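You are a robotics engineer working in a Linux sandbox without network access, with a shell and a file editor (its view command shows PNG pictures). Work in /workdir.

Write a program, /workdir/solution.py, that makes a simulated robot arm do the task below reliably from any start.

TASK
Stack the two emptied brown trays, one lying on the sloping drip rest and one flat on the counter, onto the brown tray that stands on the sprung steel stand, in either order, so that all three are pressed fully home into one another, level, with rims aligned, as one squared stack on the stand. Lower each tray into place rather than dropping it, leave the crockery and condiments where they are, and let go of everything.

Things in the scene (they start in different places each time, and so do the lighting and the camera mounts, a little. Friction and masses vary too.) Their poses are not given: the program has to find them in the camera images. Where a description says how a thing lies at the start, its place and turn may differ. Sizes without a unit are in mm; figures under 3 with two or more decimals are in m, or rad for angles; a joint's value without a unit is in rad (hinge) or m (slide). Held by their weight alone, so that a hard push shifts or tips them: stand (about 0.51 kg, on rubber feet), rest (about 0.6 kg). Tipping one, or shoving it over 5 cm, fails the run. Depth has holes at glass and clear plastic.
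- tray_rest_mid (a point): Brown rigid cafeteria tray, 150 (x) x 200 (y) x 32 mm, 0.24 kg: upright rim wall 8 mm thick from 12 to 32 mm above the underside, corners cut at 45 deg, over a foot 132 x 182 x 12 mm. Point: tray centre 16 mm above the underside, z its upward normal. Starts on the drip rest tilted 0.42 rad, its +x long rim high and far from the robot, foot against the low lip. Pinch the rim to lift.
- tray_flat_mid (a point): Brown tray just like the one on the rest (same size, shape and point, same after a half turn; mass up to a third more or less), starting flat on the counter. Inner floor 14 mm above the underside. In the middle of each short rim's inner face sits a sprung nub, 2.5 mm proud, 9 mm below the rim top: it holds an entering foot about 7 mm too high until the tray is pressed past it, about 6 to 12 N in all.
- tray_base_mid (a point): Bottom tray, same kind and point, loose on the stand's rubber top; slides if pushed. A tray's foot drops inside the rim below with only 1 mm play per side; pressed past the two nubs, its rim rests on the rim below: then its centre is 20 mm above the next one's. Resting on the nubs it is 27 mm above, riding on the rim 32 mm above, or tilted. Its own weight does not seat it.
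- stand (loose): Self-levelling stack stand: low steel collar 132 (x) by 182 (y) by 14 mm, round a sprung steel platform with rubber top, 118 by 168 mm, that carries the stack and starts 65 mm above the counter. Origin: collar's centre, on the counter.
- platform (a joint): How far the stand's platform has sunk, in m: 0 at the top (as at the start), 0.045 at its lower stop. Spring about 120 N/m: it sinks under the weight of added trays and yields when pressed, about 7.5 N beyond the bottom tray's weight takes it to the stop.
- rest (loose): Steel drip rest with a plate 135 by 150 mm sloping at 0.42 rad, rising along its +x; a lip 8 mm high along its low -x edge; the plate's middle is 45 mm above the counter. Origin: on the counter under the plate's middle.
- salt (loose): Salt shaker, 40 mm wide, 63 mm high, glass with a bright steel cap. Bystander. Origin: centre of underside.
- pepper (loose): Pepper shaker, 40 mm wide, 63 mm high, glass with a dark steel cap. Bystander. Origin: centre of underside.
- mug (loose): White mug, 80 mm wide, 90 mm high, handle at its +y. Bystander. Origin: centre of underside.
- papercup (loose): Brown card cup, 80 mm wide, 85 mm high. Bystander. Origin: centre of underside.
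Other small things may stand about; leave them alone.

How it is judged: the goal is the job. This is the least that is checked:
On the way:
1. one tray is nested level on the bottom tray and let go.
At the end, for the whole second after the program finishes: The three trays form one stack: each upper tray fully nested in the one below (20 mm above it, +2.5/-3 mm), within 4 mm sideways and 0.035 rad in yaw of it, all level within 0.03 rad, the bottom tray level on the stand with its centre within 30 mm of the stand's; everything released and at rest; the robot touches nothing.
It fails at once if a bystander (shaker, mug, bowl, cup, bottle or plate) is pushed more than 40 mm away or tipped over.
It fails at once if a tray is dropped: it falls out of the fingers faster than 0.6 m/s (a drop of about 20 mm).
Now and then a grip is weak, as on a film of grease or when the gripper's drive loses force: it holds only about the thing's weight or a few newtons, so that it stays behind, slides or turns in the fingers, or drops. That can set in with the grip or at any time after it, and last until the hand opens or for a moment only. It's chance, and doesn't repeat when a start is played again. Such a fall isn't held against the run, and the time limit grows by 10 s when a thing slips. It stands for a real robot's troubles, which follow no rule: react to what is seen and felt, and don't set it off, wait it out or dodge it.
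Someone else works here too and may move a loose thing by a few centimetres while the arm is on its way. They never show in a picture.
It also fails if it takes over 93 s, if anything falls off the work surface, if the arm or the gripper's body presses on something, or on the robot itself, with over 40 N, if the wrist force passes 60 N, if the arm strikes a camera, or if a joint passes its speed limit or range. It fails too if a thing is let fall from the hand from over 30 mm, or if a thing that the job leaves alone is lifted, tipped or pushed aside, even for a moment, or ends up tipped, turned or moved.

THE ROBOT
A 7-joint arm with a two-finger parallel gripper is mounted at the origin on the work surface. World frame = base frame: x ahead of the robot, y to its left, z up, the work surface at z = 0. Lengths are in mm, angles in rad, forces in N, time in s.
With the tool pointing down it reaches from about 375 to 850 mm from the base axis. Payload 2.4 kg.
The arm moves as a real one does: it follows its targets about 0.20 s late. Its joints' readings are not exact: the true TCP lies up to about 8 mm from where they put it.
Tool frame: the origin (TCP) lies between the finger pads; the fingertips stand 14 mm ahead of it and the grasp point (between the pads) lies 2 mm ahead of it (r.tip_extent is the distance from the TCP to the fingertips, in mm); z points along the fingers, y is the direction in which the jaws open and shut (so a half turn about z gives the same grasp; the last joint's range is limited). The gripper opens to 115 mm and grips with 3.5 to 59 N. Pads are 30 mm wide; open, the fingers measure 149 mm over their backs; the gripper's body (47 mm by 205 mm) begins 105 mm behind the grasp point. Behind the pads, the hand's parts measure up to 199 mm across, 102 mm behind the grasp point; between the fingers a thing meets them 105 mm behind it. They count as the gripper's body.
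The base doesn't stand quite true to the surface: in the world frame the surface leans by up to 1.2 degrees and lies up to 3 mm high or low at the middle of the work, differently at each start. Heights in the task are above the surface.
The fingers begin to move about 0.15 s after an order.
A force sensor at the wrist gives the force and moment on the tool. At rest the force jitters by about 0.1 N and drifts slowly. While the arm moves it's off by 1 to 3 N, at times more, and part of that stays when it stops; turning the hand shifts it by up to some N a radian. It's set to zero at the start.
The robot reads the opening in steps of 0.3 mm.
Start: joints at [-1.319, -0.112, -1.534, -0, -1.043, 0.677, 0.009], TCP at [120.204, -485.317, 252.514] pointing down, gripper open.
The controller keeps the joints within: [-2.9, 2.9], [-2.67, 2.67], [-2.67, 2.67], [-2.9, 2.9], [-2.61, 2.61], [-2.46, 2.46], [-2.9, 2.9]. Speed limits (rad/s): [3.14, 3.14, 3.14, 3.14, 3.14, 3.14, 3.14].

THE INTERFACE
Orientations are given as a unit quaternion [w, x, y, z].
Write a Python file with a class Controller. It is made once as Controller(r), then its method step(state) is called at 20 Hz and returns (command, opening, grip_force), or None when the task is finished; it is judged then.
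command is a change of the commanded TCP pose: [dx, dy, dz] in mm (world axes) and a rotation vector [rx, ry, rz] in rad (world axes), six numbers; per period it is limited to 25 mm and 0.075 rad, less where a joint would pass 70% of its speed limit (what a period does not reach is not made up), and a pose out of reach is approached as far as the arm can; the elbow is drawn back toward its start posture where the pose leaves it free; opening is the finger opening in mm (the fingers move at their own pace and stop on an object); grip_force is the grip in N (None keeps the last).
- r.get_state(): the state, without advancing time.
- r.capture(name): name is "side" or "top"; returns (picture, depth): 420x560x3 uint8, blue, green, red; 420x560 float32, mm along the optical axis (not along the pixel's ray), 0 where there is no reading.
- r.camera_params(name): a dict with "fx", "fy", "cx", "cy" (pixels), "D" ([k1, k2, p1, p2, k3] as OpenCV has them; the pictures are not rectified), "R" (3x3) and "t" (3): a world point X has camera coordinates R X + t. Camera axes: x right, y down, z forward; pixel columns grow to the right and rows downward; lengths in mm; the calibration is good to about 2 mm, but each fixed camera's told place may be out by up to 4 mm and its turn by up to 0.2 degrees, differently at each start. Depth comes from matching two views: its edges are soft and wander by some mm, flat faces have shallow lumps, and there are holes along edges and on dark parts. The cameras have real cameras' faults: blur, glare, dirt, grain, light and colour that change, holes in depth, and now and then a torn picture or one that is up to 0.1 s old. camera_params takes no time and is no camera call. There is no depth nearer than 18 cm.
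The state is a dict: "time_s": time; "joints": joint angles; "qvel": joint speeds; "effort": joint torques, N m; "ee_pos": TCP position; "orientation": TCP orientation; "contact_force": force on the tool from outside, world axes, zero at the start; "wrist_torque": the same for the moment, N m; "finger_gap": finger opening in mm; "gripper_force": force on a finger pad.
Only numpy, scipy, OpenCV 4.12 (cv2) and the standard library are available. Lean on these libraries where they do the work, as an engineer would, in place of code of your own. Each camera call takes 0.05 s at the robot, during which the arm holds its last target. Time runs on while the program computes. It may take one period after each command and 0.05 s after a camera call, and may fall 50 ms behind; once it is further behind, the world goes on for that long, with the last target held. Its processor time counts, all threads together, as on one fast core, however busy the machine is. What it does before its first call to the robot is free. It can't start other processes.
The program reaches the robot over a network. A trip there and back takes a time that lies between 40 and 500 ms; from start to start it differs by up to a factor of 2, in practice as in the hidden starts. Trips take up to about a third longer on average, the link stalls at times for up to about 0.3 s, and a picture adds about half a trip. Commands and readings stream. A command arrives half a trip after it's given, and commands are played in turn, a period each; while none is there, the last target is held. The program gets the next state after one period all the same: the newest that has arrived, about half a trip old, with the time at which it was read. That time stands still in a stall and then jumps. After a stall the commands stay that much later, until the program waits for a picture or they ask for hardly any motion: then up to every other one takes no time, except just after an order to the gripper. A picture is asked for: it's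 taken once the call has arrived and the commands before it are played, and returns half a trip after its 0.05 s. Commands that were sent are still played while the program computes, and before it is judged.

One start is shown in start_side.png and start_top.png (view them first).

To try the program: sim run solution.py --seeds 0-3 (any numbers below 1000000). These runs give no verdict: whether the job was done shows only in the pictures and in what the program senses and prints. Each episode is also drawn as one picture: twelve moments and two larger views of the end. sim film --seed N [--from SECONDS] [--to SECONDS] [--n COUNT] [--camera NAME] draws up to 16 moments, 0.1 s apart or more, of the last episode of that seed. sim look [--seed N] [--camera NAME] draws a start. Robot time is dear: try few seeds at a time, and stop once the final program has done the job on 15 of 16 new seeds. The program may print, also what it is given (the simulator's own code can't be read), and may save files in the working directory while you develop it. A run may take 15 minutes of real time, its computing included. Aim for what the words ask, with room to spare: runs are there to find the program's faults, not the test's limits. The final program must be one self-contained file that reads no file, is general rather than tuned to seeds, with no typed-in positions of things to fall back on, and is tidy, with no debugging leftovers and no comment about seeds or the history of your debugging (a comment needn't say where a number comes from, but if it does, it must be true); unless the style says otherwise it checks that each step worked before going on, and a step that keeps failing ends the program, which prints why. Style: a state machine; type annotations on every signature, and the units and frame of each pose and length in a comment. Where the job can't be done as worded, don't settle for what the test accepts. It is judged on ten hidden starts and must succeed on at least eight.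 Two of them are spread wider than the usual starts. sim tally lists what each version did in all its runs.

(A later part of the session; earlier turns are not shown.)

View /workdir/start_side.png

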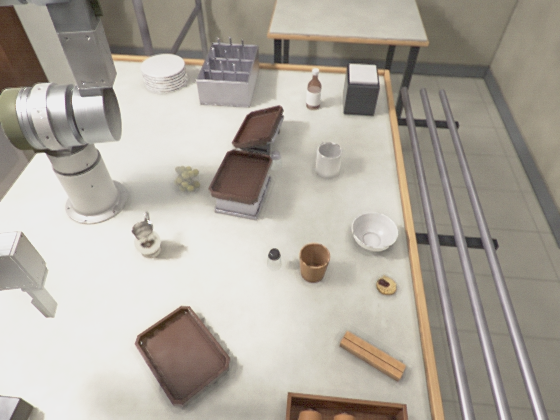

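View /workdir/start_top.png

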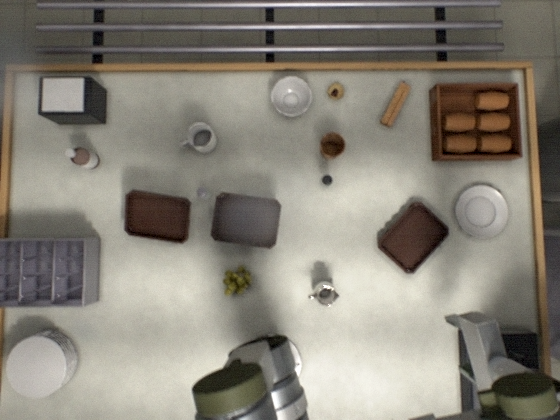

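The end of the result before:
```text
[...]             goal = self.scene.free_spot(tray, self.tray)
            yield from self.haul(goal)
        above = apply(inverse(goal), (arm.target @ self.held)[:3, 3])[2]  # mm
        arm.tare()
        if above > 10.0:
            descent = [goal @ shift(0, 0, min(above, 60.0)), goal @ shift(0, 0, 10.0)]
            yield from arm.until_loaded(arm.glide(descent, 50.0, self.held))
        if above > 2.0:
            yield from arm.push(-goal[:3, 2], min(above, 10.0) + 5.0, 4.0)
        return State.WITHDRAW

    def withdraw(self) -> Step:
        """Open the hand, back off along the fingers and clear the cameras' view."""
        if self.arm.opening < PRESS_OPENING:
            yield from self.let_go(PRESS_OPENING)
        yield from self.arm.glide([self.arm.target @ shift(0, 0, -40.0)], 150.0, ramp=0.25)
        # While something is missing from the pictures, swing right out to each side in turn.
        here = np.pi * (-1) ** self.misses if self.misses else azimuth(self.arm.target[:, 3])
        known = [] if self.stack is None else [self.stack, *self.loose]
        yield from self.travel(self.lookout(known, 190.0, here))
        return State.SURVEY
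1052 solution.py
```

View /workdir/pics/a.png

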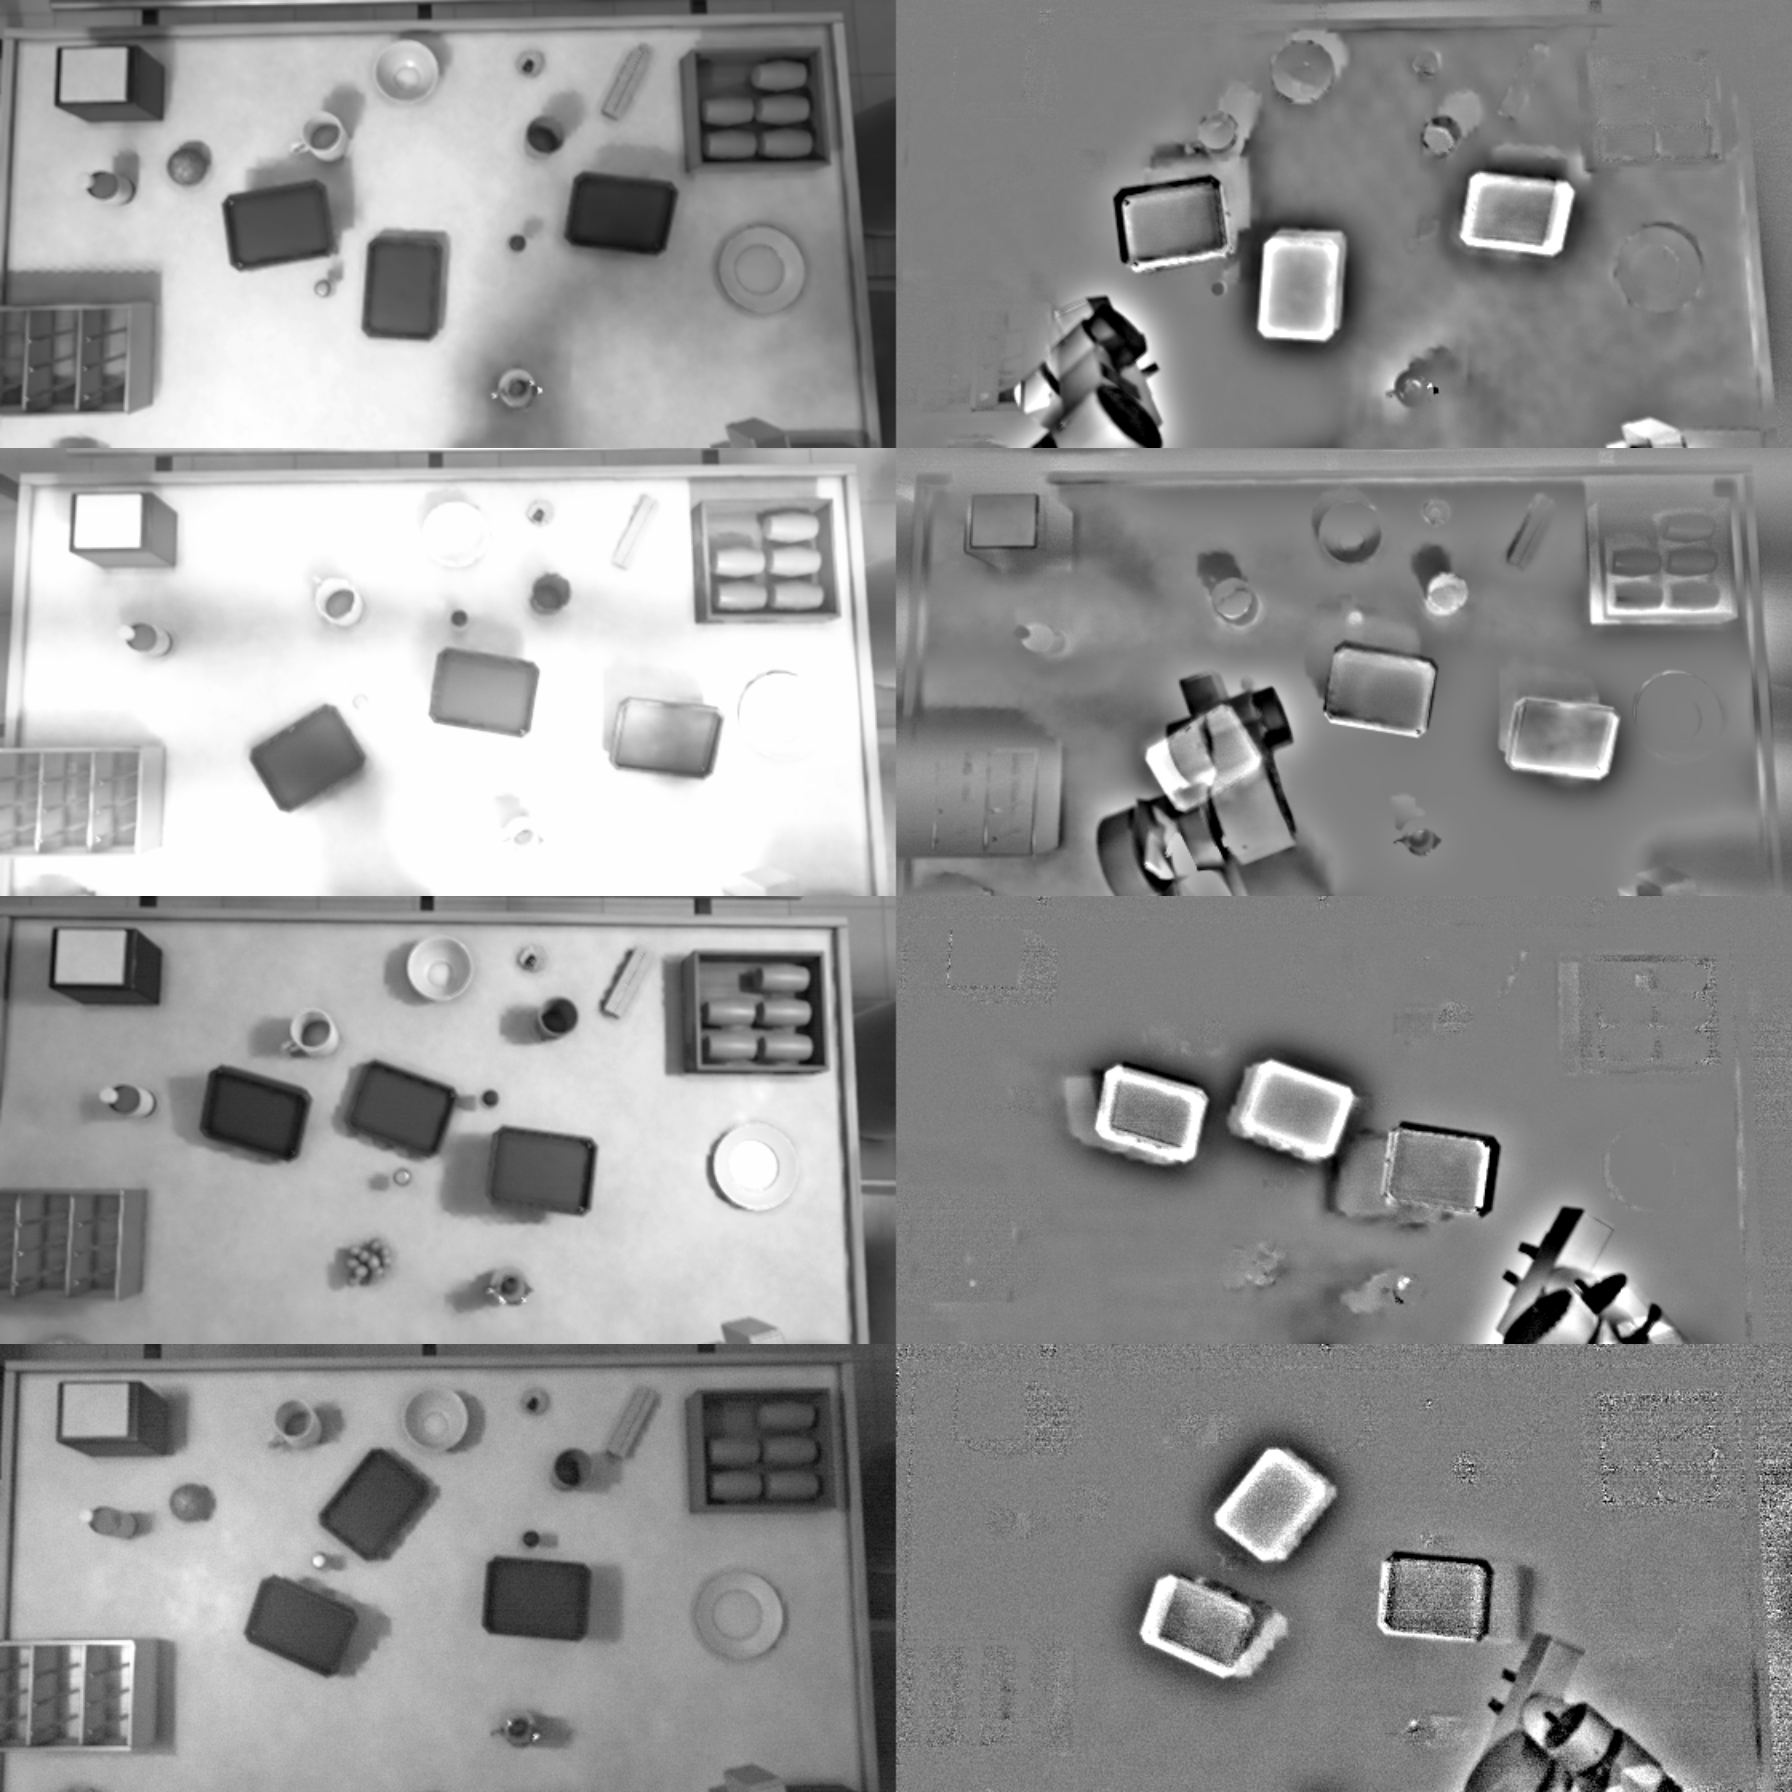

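```bash
cd /workdir; for s in 100-103 104-107; do sim run solution.py --seeds $s 2>&1 | sed 's/(forces smoothed.*limit)//' | tee -a final.txt; done; sim tally | tail -2
```

```text
seed 100: ran (61.18 s, 1.03 s of it while the program computed)
  peaks : {'wrist_N': 23.41, 'joint_speed': 0.47}
  printed:
     30.2 s  tray 2 is home, 78.3 mm above the counter
     59.0 s  tray 3 is home, 95.9 mm above the counter
     59.0 s  done: three trays nested on the stand
seed 101: ran (61.0 s, 0.97 s of it while the program computed)
  peaks : {'wrist_N': 22.68, 'joint_speed': 0.36}
  printed:
     30.4 s  tray 2 is home, 77.2 mm above the counter
     59.0 s  tray 3 is home, 95.8 mm above the counter
     59.0 s  done: three trays nested on the stand
seed 102: ran (64.66 s, 1.21 s of it while the program computed)
  peaks : {'wrist_N': 22.92, 'joint_speed': 0.54}; upsets: ['tray_flat was moved 26 mm at 3.2 s']
  printed:
      4.5 s  the tray has been moved
     34.9 s  tray 2 is home, 77.0 mm above the counter
     62.7 s  tray 3 is home, 96.0 mm above the counter
     62.7 s  done: three trays nested on the stand
seed 103: ran (78.48 s, 1.59 s of it while the program computed)
  peaks : {'wrist_N': 24.55, 'joint_speed': 0.46}; upsets: ['tray_flat was moved 18 mm at 44.0 s']
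  printed:
      9.8 s  the grip is too weak
     41.2 s  tray 2 is home, 82.6 mm above the counter
     45.4 s  the tray has been moved
     76.5 s  tray 3 is home, 96.1 mm above the counter
     76.5 s  done: three trays nested on the stand
seed 100 drawn, picture: /workdir/pics/film_38_100.png
seed 101 drawn, picture: /workdir/pics/film_38_101.png
seed 102 drawn, picture: /workdir/pics/film_38_102.png
seed 103 drawn, picture: /workdir/pics/film_38_103.png
4 run
seed 104: ran (59.9 s, 0.98 s of it while the program computed)
  peaks : {'wrist_N': 24.28, 'joint_speed': 0.4}
  printed:
     29.7 s  tray 2 is home, 75.8 mm above the counter
     57.8 s  tray 3 is home, 95.3 mm above the counter
     57.8 s  done: three trays nested on the stand
seed 105: ran (57.67 s, 0.96 s of it while the program computed)
  peaks : {'wrist_N': 28.07, 'joint_speed': 0.46}; upsets: ['tray_flat was moved 29 mm at 2.3 s']
  printed:
     28.5 s  tray 2 is home, 79.2 mm above the counter
     55.7 s  tray 3 is home, 97.0 mm above the counter
     55.7 s  done: three trays nested on the stand
seed 106: ran (63.05 s, 0.9 s of it while the program computed)
  peaks : {'wrist_N': 25.26, 'joint_speed': 0.46}
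  printed:
     30.7 s  tray 2 is home, 80.0 mm above the counter
     60.9 s  tray 3 is home, 95.6 mm above the counter
     60.9 s  done: three trays nested on the stand
seed 107: ran (60.42 s, 1.05 s of it while the program computed)
  peaks : {'wrist_N': 25.51, 'joint_speed': 0.5}
  printed:
     29.0 s  tray 2 is home, 78.8 mm above the counter
     58.0 s  tray 3 is home, 95.5 mm above the counter
     58.0 s  done: three trays nested on the stand
seed 104 drawn, picture: /workdir/pics/film_42_104.png
seed 105 drawn, picture: /workdir/pics/film_42_105.png
seed 106 drawn, picture: /workdir/pics/film_42_106.png
seed 107 drawn, picture: /workdir/pics/film_42_107.png
4 run
version 9, dev.py: 4 runs, on seeds 1,11-13; peak wrist force 28 N, highest fall 0 mm, largest shift of a thing to be left alone 5 mm
version 10, solution.py as it stands: 8 runs, on seeds 100-107; peak wrist force 28 N, highest fall 0 mm, largest shift of a thing to be left alone 9 mm
```

```bash
cd /workdir; cat > cmp.py <<'E'
import subprocess,sys,cv2,numpy as np,glob
rows=[];ends=[]
for s in range(int(sys.argv[1]),int(sys.argv[2])+1):
    o=subprocess.run(f'sim film --seed {s} --n 2 --camera top',shell=True,capture_output=True,text=True).stdout
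    im=cv2.imread(o.split()[-1]);h,w=im.shape[:2]
    a,b=[cv2.resize(x,(600,450))[60:360] for x in (im[:,:w//2],im[:,w//2:])]
    g=lambda x:np.log(cv2.cvtColor(x,cv2.COLOR_BGR2GRAY)+10.);x=g(b)-g(a);x-=cv2.GaussianBlur(x,(0,0),12)
    f=cv2.imread(glob.glob(f'pics/film_*_{s}.png')[0])[-450:,600:][80:380,100:520]
    rows.append(np.hstack([a,cv2.cvtColor((128+300*x).clip(0,255).astype('u1'),cv2.COLOR_GRAY2BGR),f]))
cv2.imwrite('pics/a.png',np.vstack(rows[:4]));cv2.imwrite('pics/b.png',np.vstack(rows[4:]))
E
python3 cmp.py 100 107
```

View /workdir/pics/a.png

View /workdir/pics/b.png

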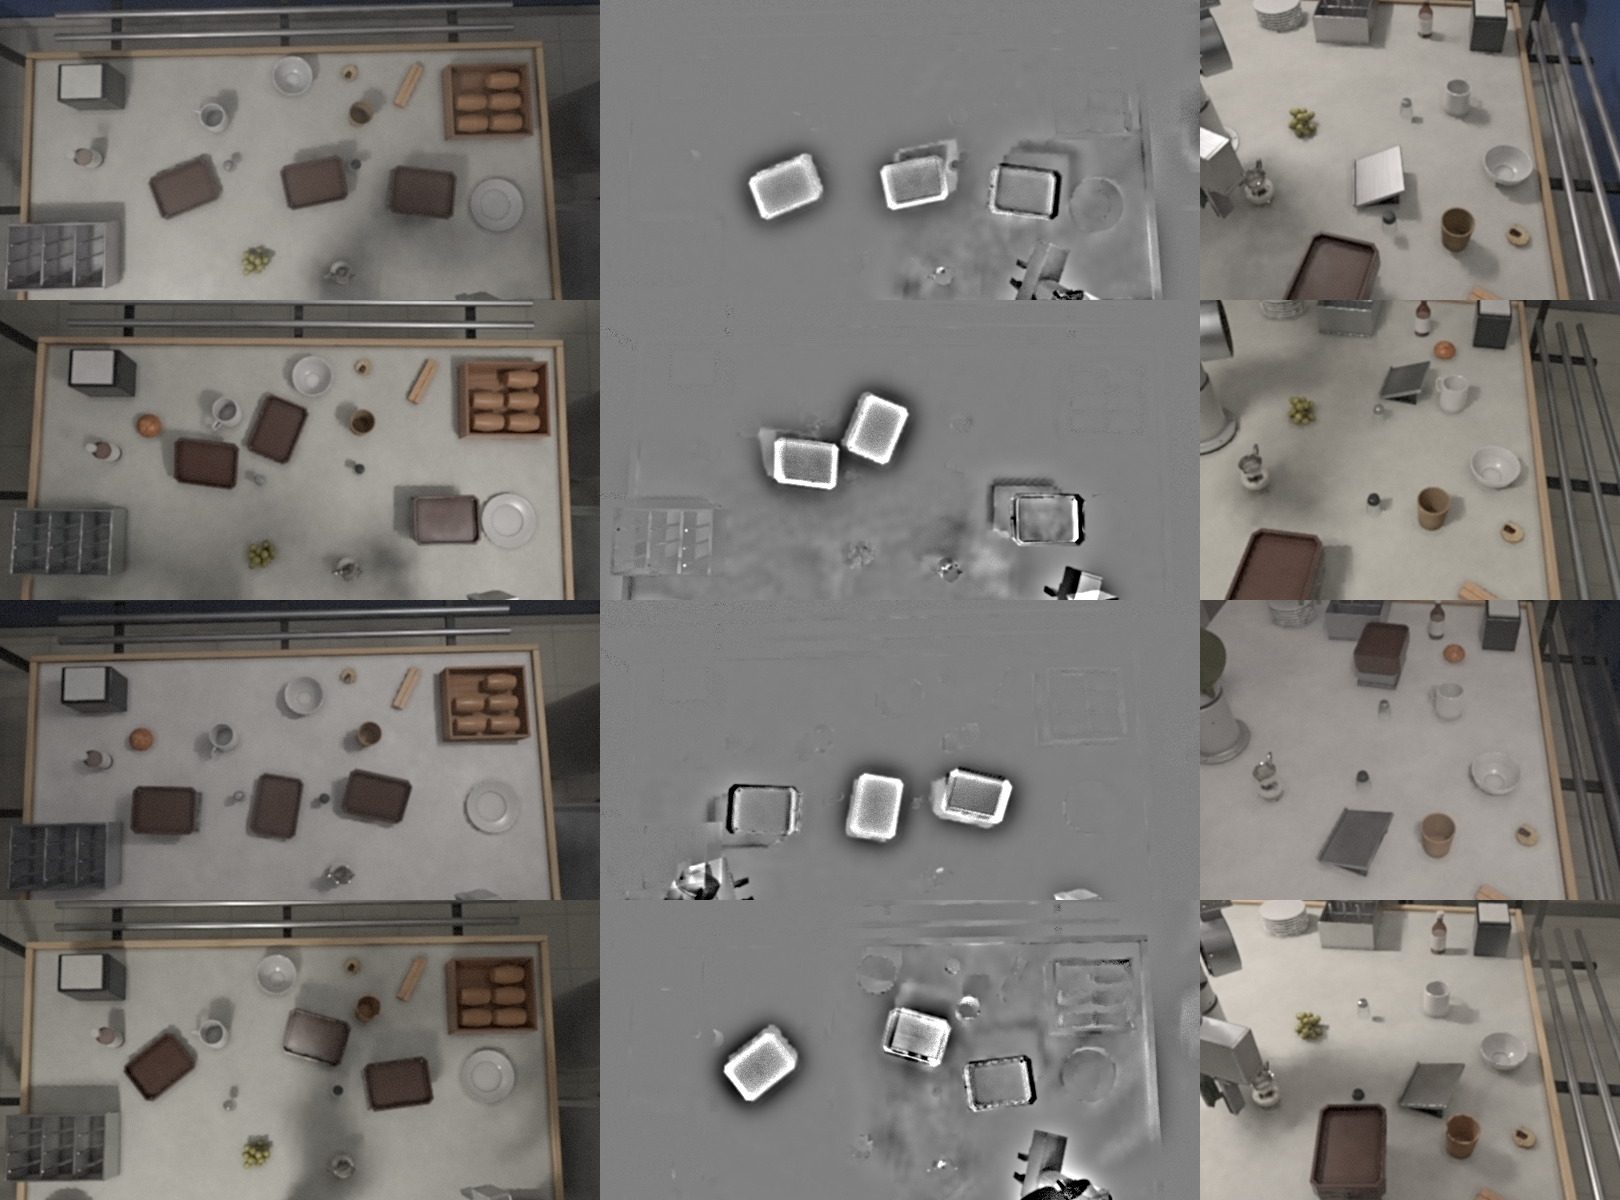

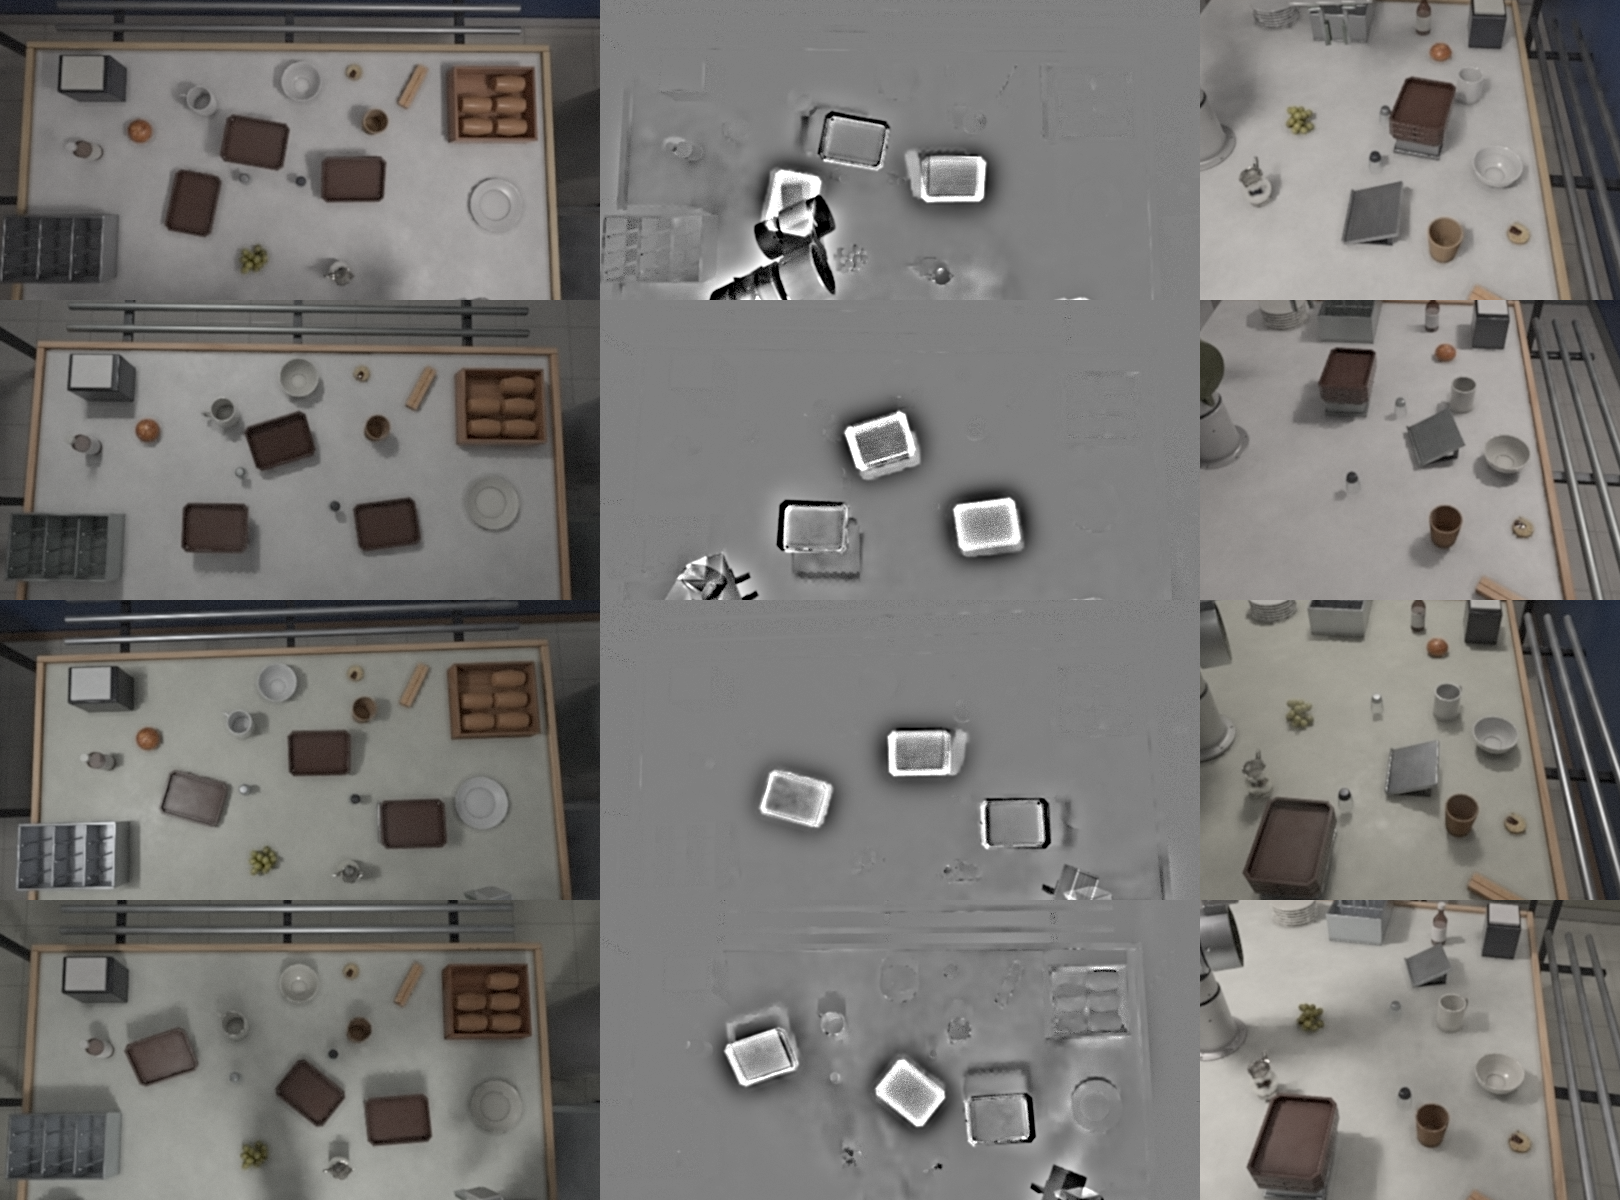

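```bash
cd /workdir; python3 - <<'E'
import subprocess,cv2,numpy as np
o=subprocess.run('sim film --seed 103 --n 2 --camera top',shell=True,capture_output=True,text=True).stdout
im=cv2.imread(o.split()[-1]);w=im.shape[1]//2
t=[cv2.resize(x[135:265,270:400],None,fx=6,fy=6,interpolation=cv2.INTER_CUBIC) for x in(im[:,:w],im[:,w:])]
for x in t:x[::60]=255;x[:,::60]=255
cv2.imwrite('pics/c.png',np.hstack(t))
E
for s in 108-111 112-115; do sim run solution.py --seeds $s 2>&1 | sed 's/(forces smoothed.*limit)//' | tee -a final.txt | grep -v drawn; done; sim tally | tail -1; python3 cmp.py 108 115
```

View /workdir/pics/c.png

View /workdir/pics/a.png

View /workdir/pics/b.png

```text
seed 108: ran (64.67 s, 1.21 s of it while the program computed)
  peaks : {'wrist_N': 25.78, 'joint_speed': 0.45}; upsets: ['tray_flat was moved 27 mm at 2.8 s']
  printed:
      4.3 s  the tray has been moved
     34.4 s  tray 2 is home, 75.6 mm above the counter
     62.6 s  tray 3 is home, 95.7 mm above the counter
     62.6 s  done: three trays nested on the stand
seed 109: ran (61.28 s, 0.92 s of it while the program computed)
  peaks : {'wrist_N': 24.74, 'joint_speed': 0.41}
  printed:
     29.9 s  tray 2 is home, 81.5 mm above the counter
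     59.1 s  tray 3 is home, 96.0 mm above the counter
     59.1 s  done: three trays nested on the stand
seed 110: ran (92.52 s, 1.51 s of it while the program computed)
  peaks : {'wrist_N': 23.59, 'joint_speed': 0.41}
  printed:
     30.2 s  a tray lies askew on the stack
     62.0 s  tray 2 is home, 75.6 mm above the counter
     90.5 s  tray 3 is home, 95.7 mm above the counter
     90.5 s  done: three trays nested on the stand
seed 111: ran (88.37 s, 1.54 s of it while the program computed)
  peaks : {'wrist_N': 26.03, 'joint_speed': 0.47}
  printed:
     28.2 s  a tray lies askew on the stack
     58.9 s  tray 2 is home, 75.7 mm above the counter
     86.3 s  tray 3 is home, 95.7 mm above the counter
     86.3 s  done: three trays nested on the stand
4 run
seed 112: ran (60.14 s, 0.98 s of it while the program computed)
  peaks : {'wrist_N': 23.35, 'joint_speed': 0.39}
  printed:
     29.9 s  tray 2 is home, 80.1 mm above the counter
     58.1 s  tray 3 is home, 95.5 mm above the counter
     58.1 s  done: three trays nested on the stand
seed 113: ran (62.63 s, 0.83 s of it while the program computed)
  peaks : {'wrist_N': 23.1, 'joint_speed': 0.4}
  printed:
     30.2 s  tray 2 is home, 83.6 mm above the counter
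     60.6 s  tray 3 is home, 95.5 mm above the counter
     60.6 s  done: three trays nested on the stand
seed 114: ran (74.01 s, 1.21 s of it while the program computed)
  peaks : {'wrist_N': 26.9, 'joint_speed': 0.46}
  printed:
     30.5 s  tray 2 is home, 79.7 mm above the counter
     40.9 s  the fingers have no firm hold on the rim
     72.0 s  tray 3 is home, 96.1 mm above the counter
     72.0 s  done: three trays nested on the stand
seed 115: ran (58.8 s, 0.93 s of it while the program computed)
  peaks : {'wrist_N': 25.53, 'joint_speed': 0.38}
  printed:
     28.3 s  tray 2 is home, 77.7 mm above the counter
     56.8 s  tray 3 is home, 96.3 mm above the counter
     56.8 s  done: three trays nested on the stand
4 run
version 10, solution.py as it stands: 16 runs, on seeds 100-115; peak wrist force 28 N, highest fall 0 mm, largest shift of a thing to be left alone 9 mm
```

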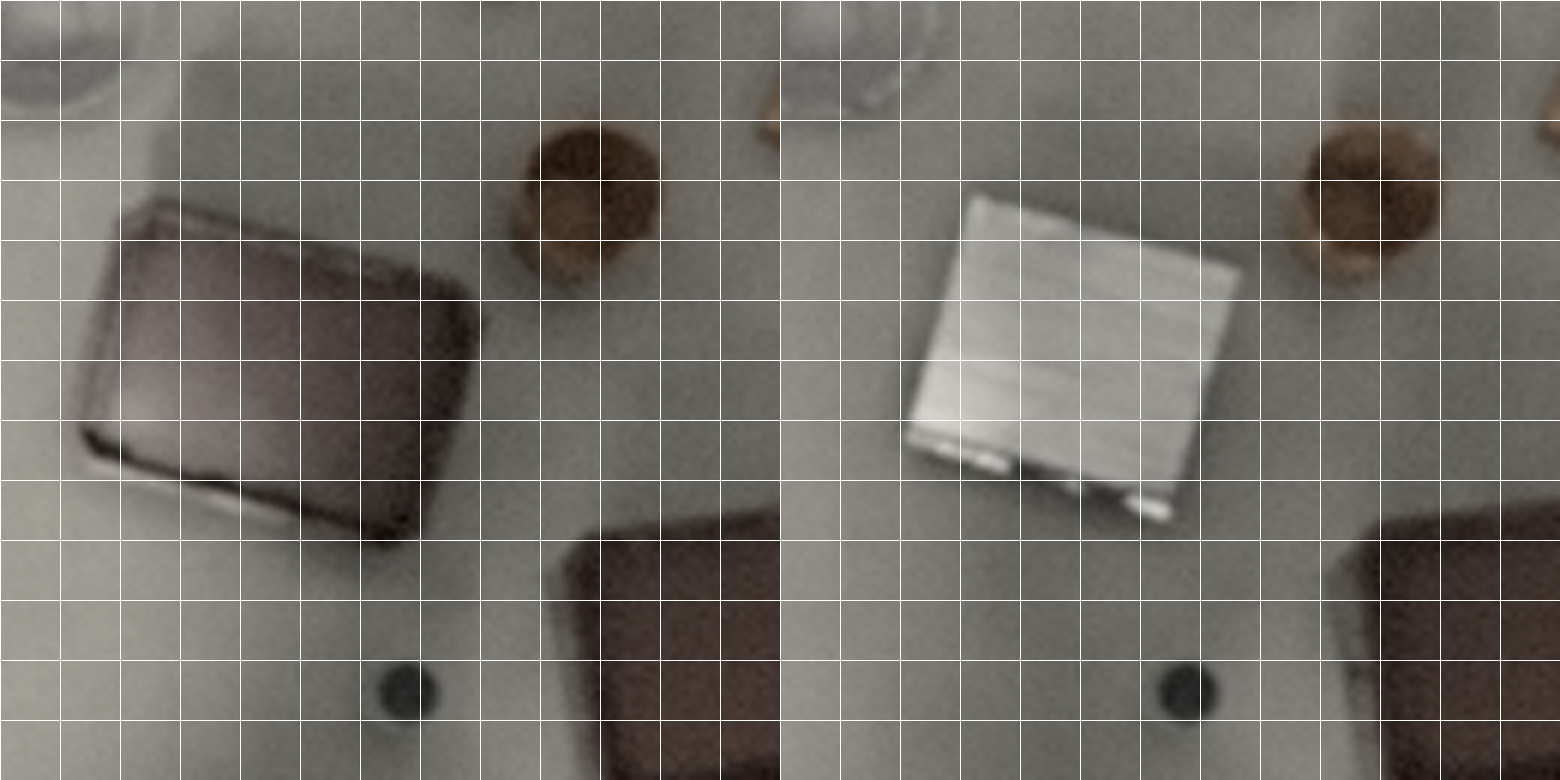

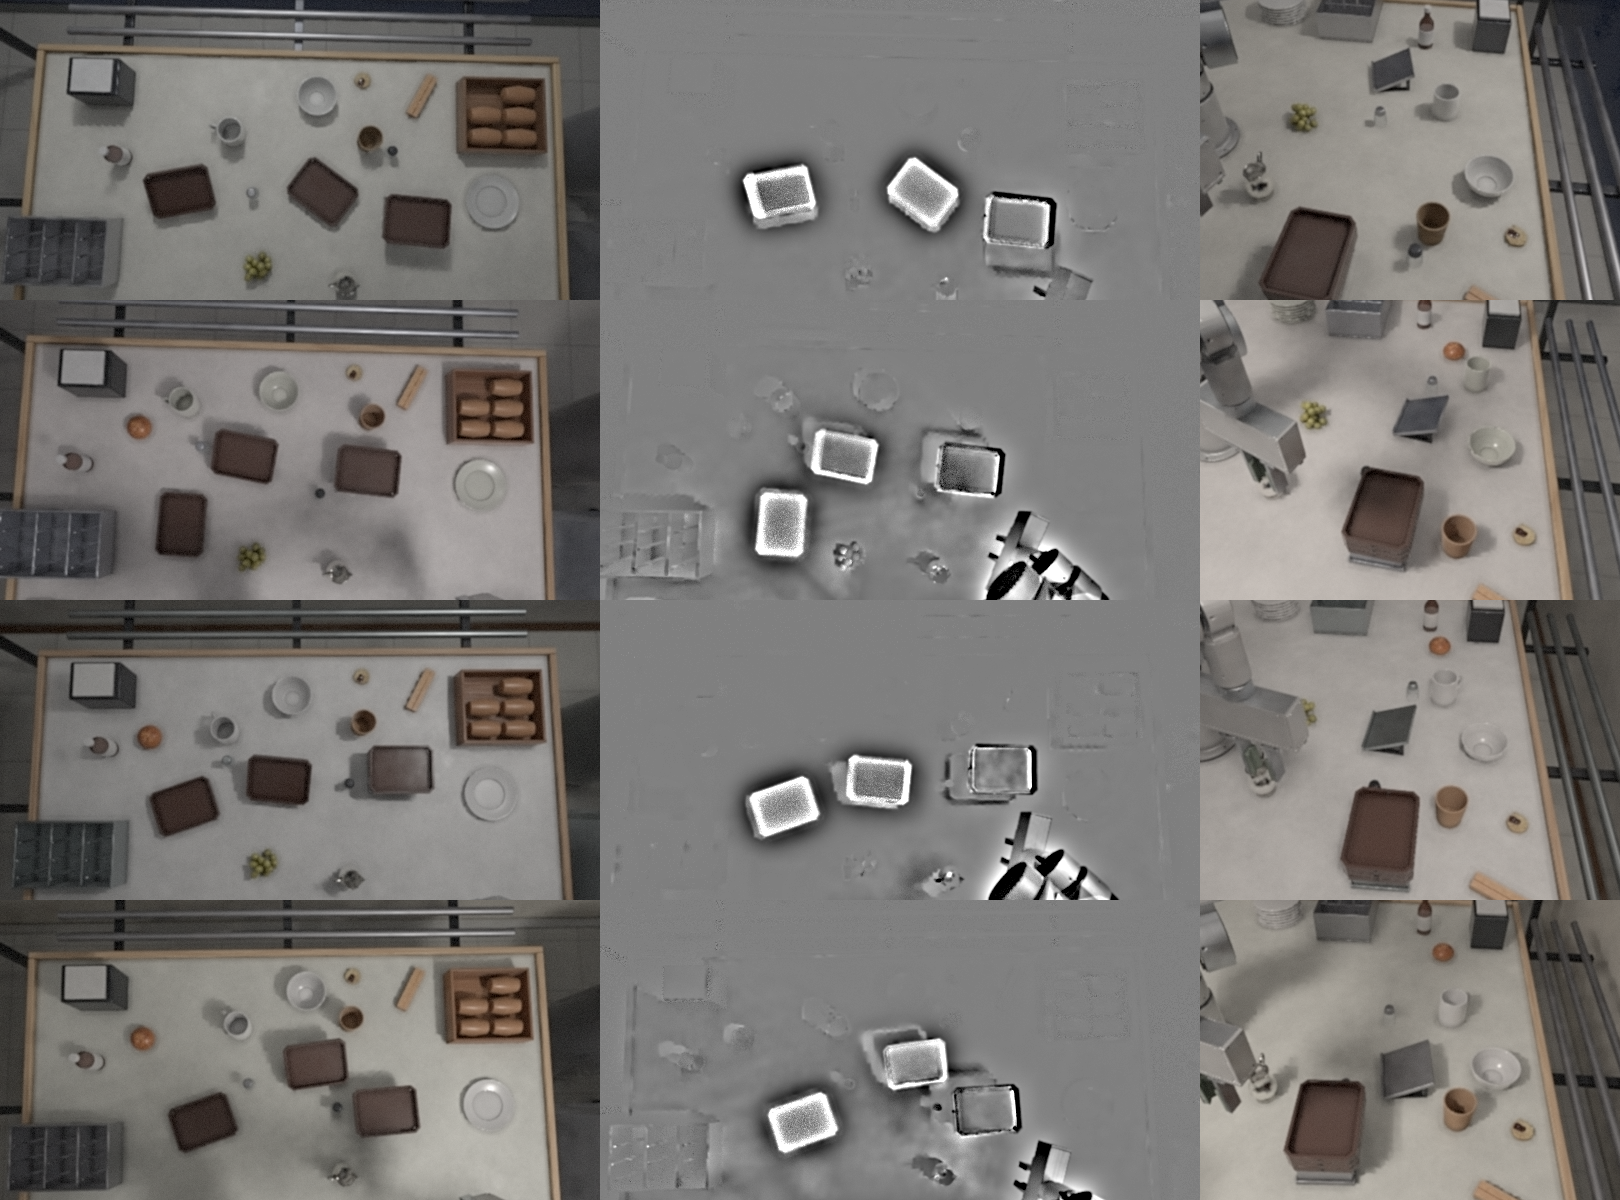

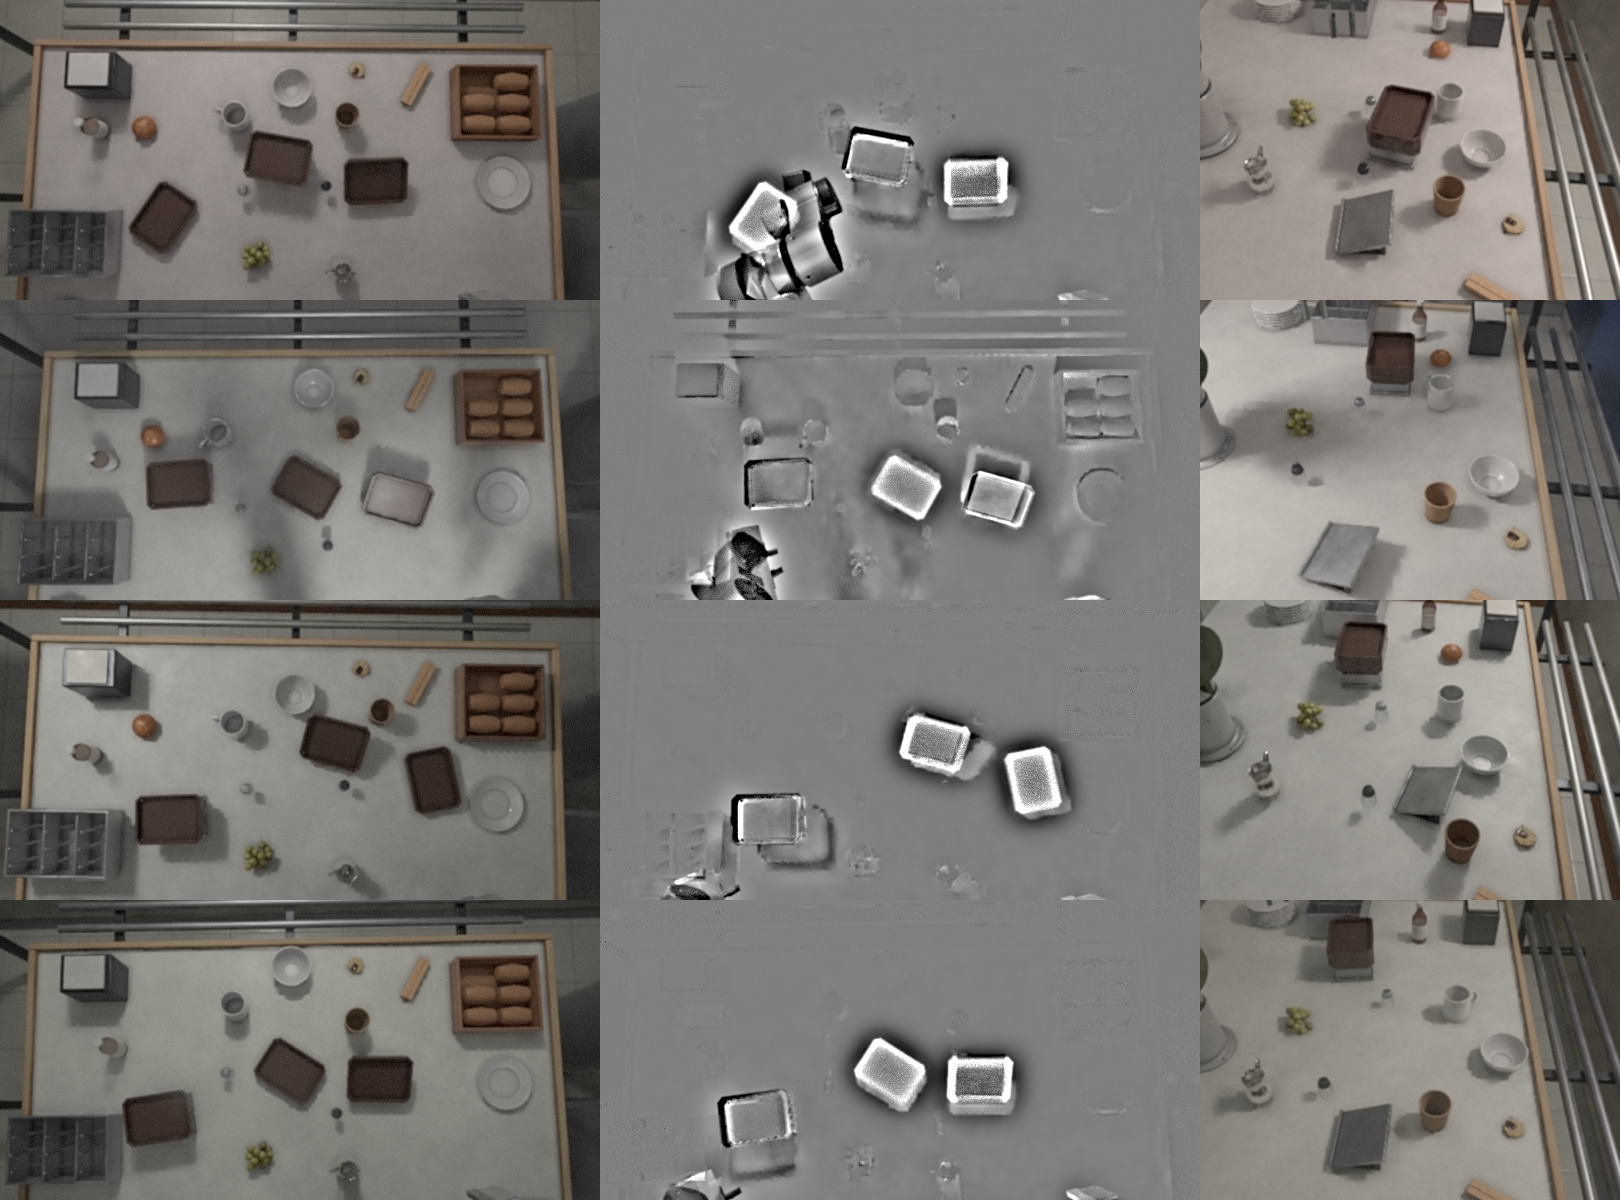

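```bash
cd /workdir; python3 - <<'E'
import subprocess,cv2,numpy as np
rows=[]
for s,c,ts in((110,(282,310),[(16.5,21.5),(29.5,37.5)]),(111,(222,305),[(14.5,19.5),(27.5,35.3)])):
  for a,b in ts:
    o=subprocess.run(f'sim film --seed {s} --n 4 --from {a} --to {b} --camera side',shell=True,capture_output=True,text=True).stdout
    im=cv2.imread(o.split()[-1])
    rows.append(np.hstack([cv2.resize(im[y+c[1]-80:y+c[1]+70,x+c[0]-75:x+c[0]+75],None,fx=3,fy=3,interpolation=cv2.INTER_CUBIC) for y in(0,450) for x in(0,600)]))
cv2.imwrite('pics/c.png',(255*(np.vstack(rows)/255)**.65).astype('u1'))
E
```

View /workdir/pics/c.png

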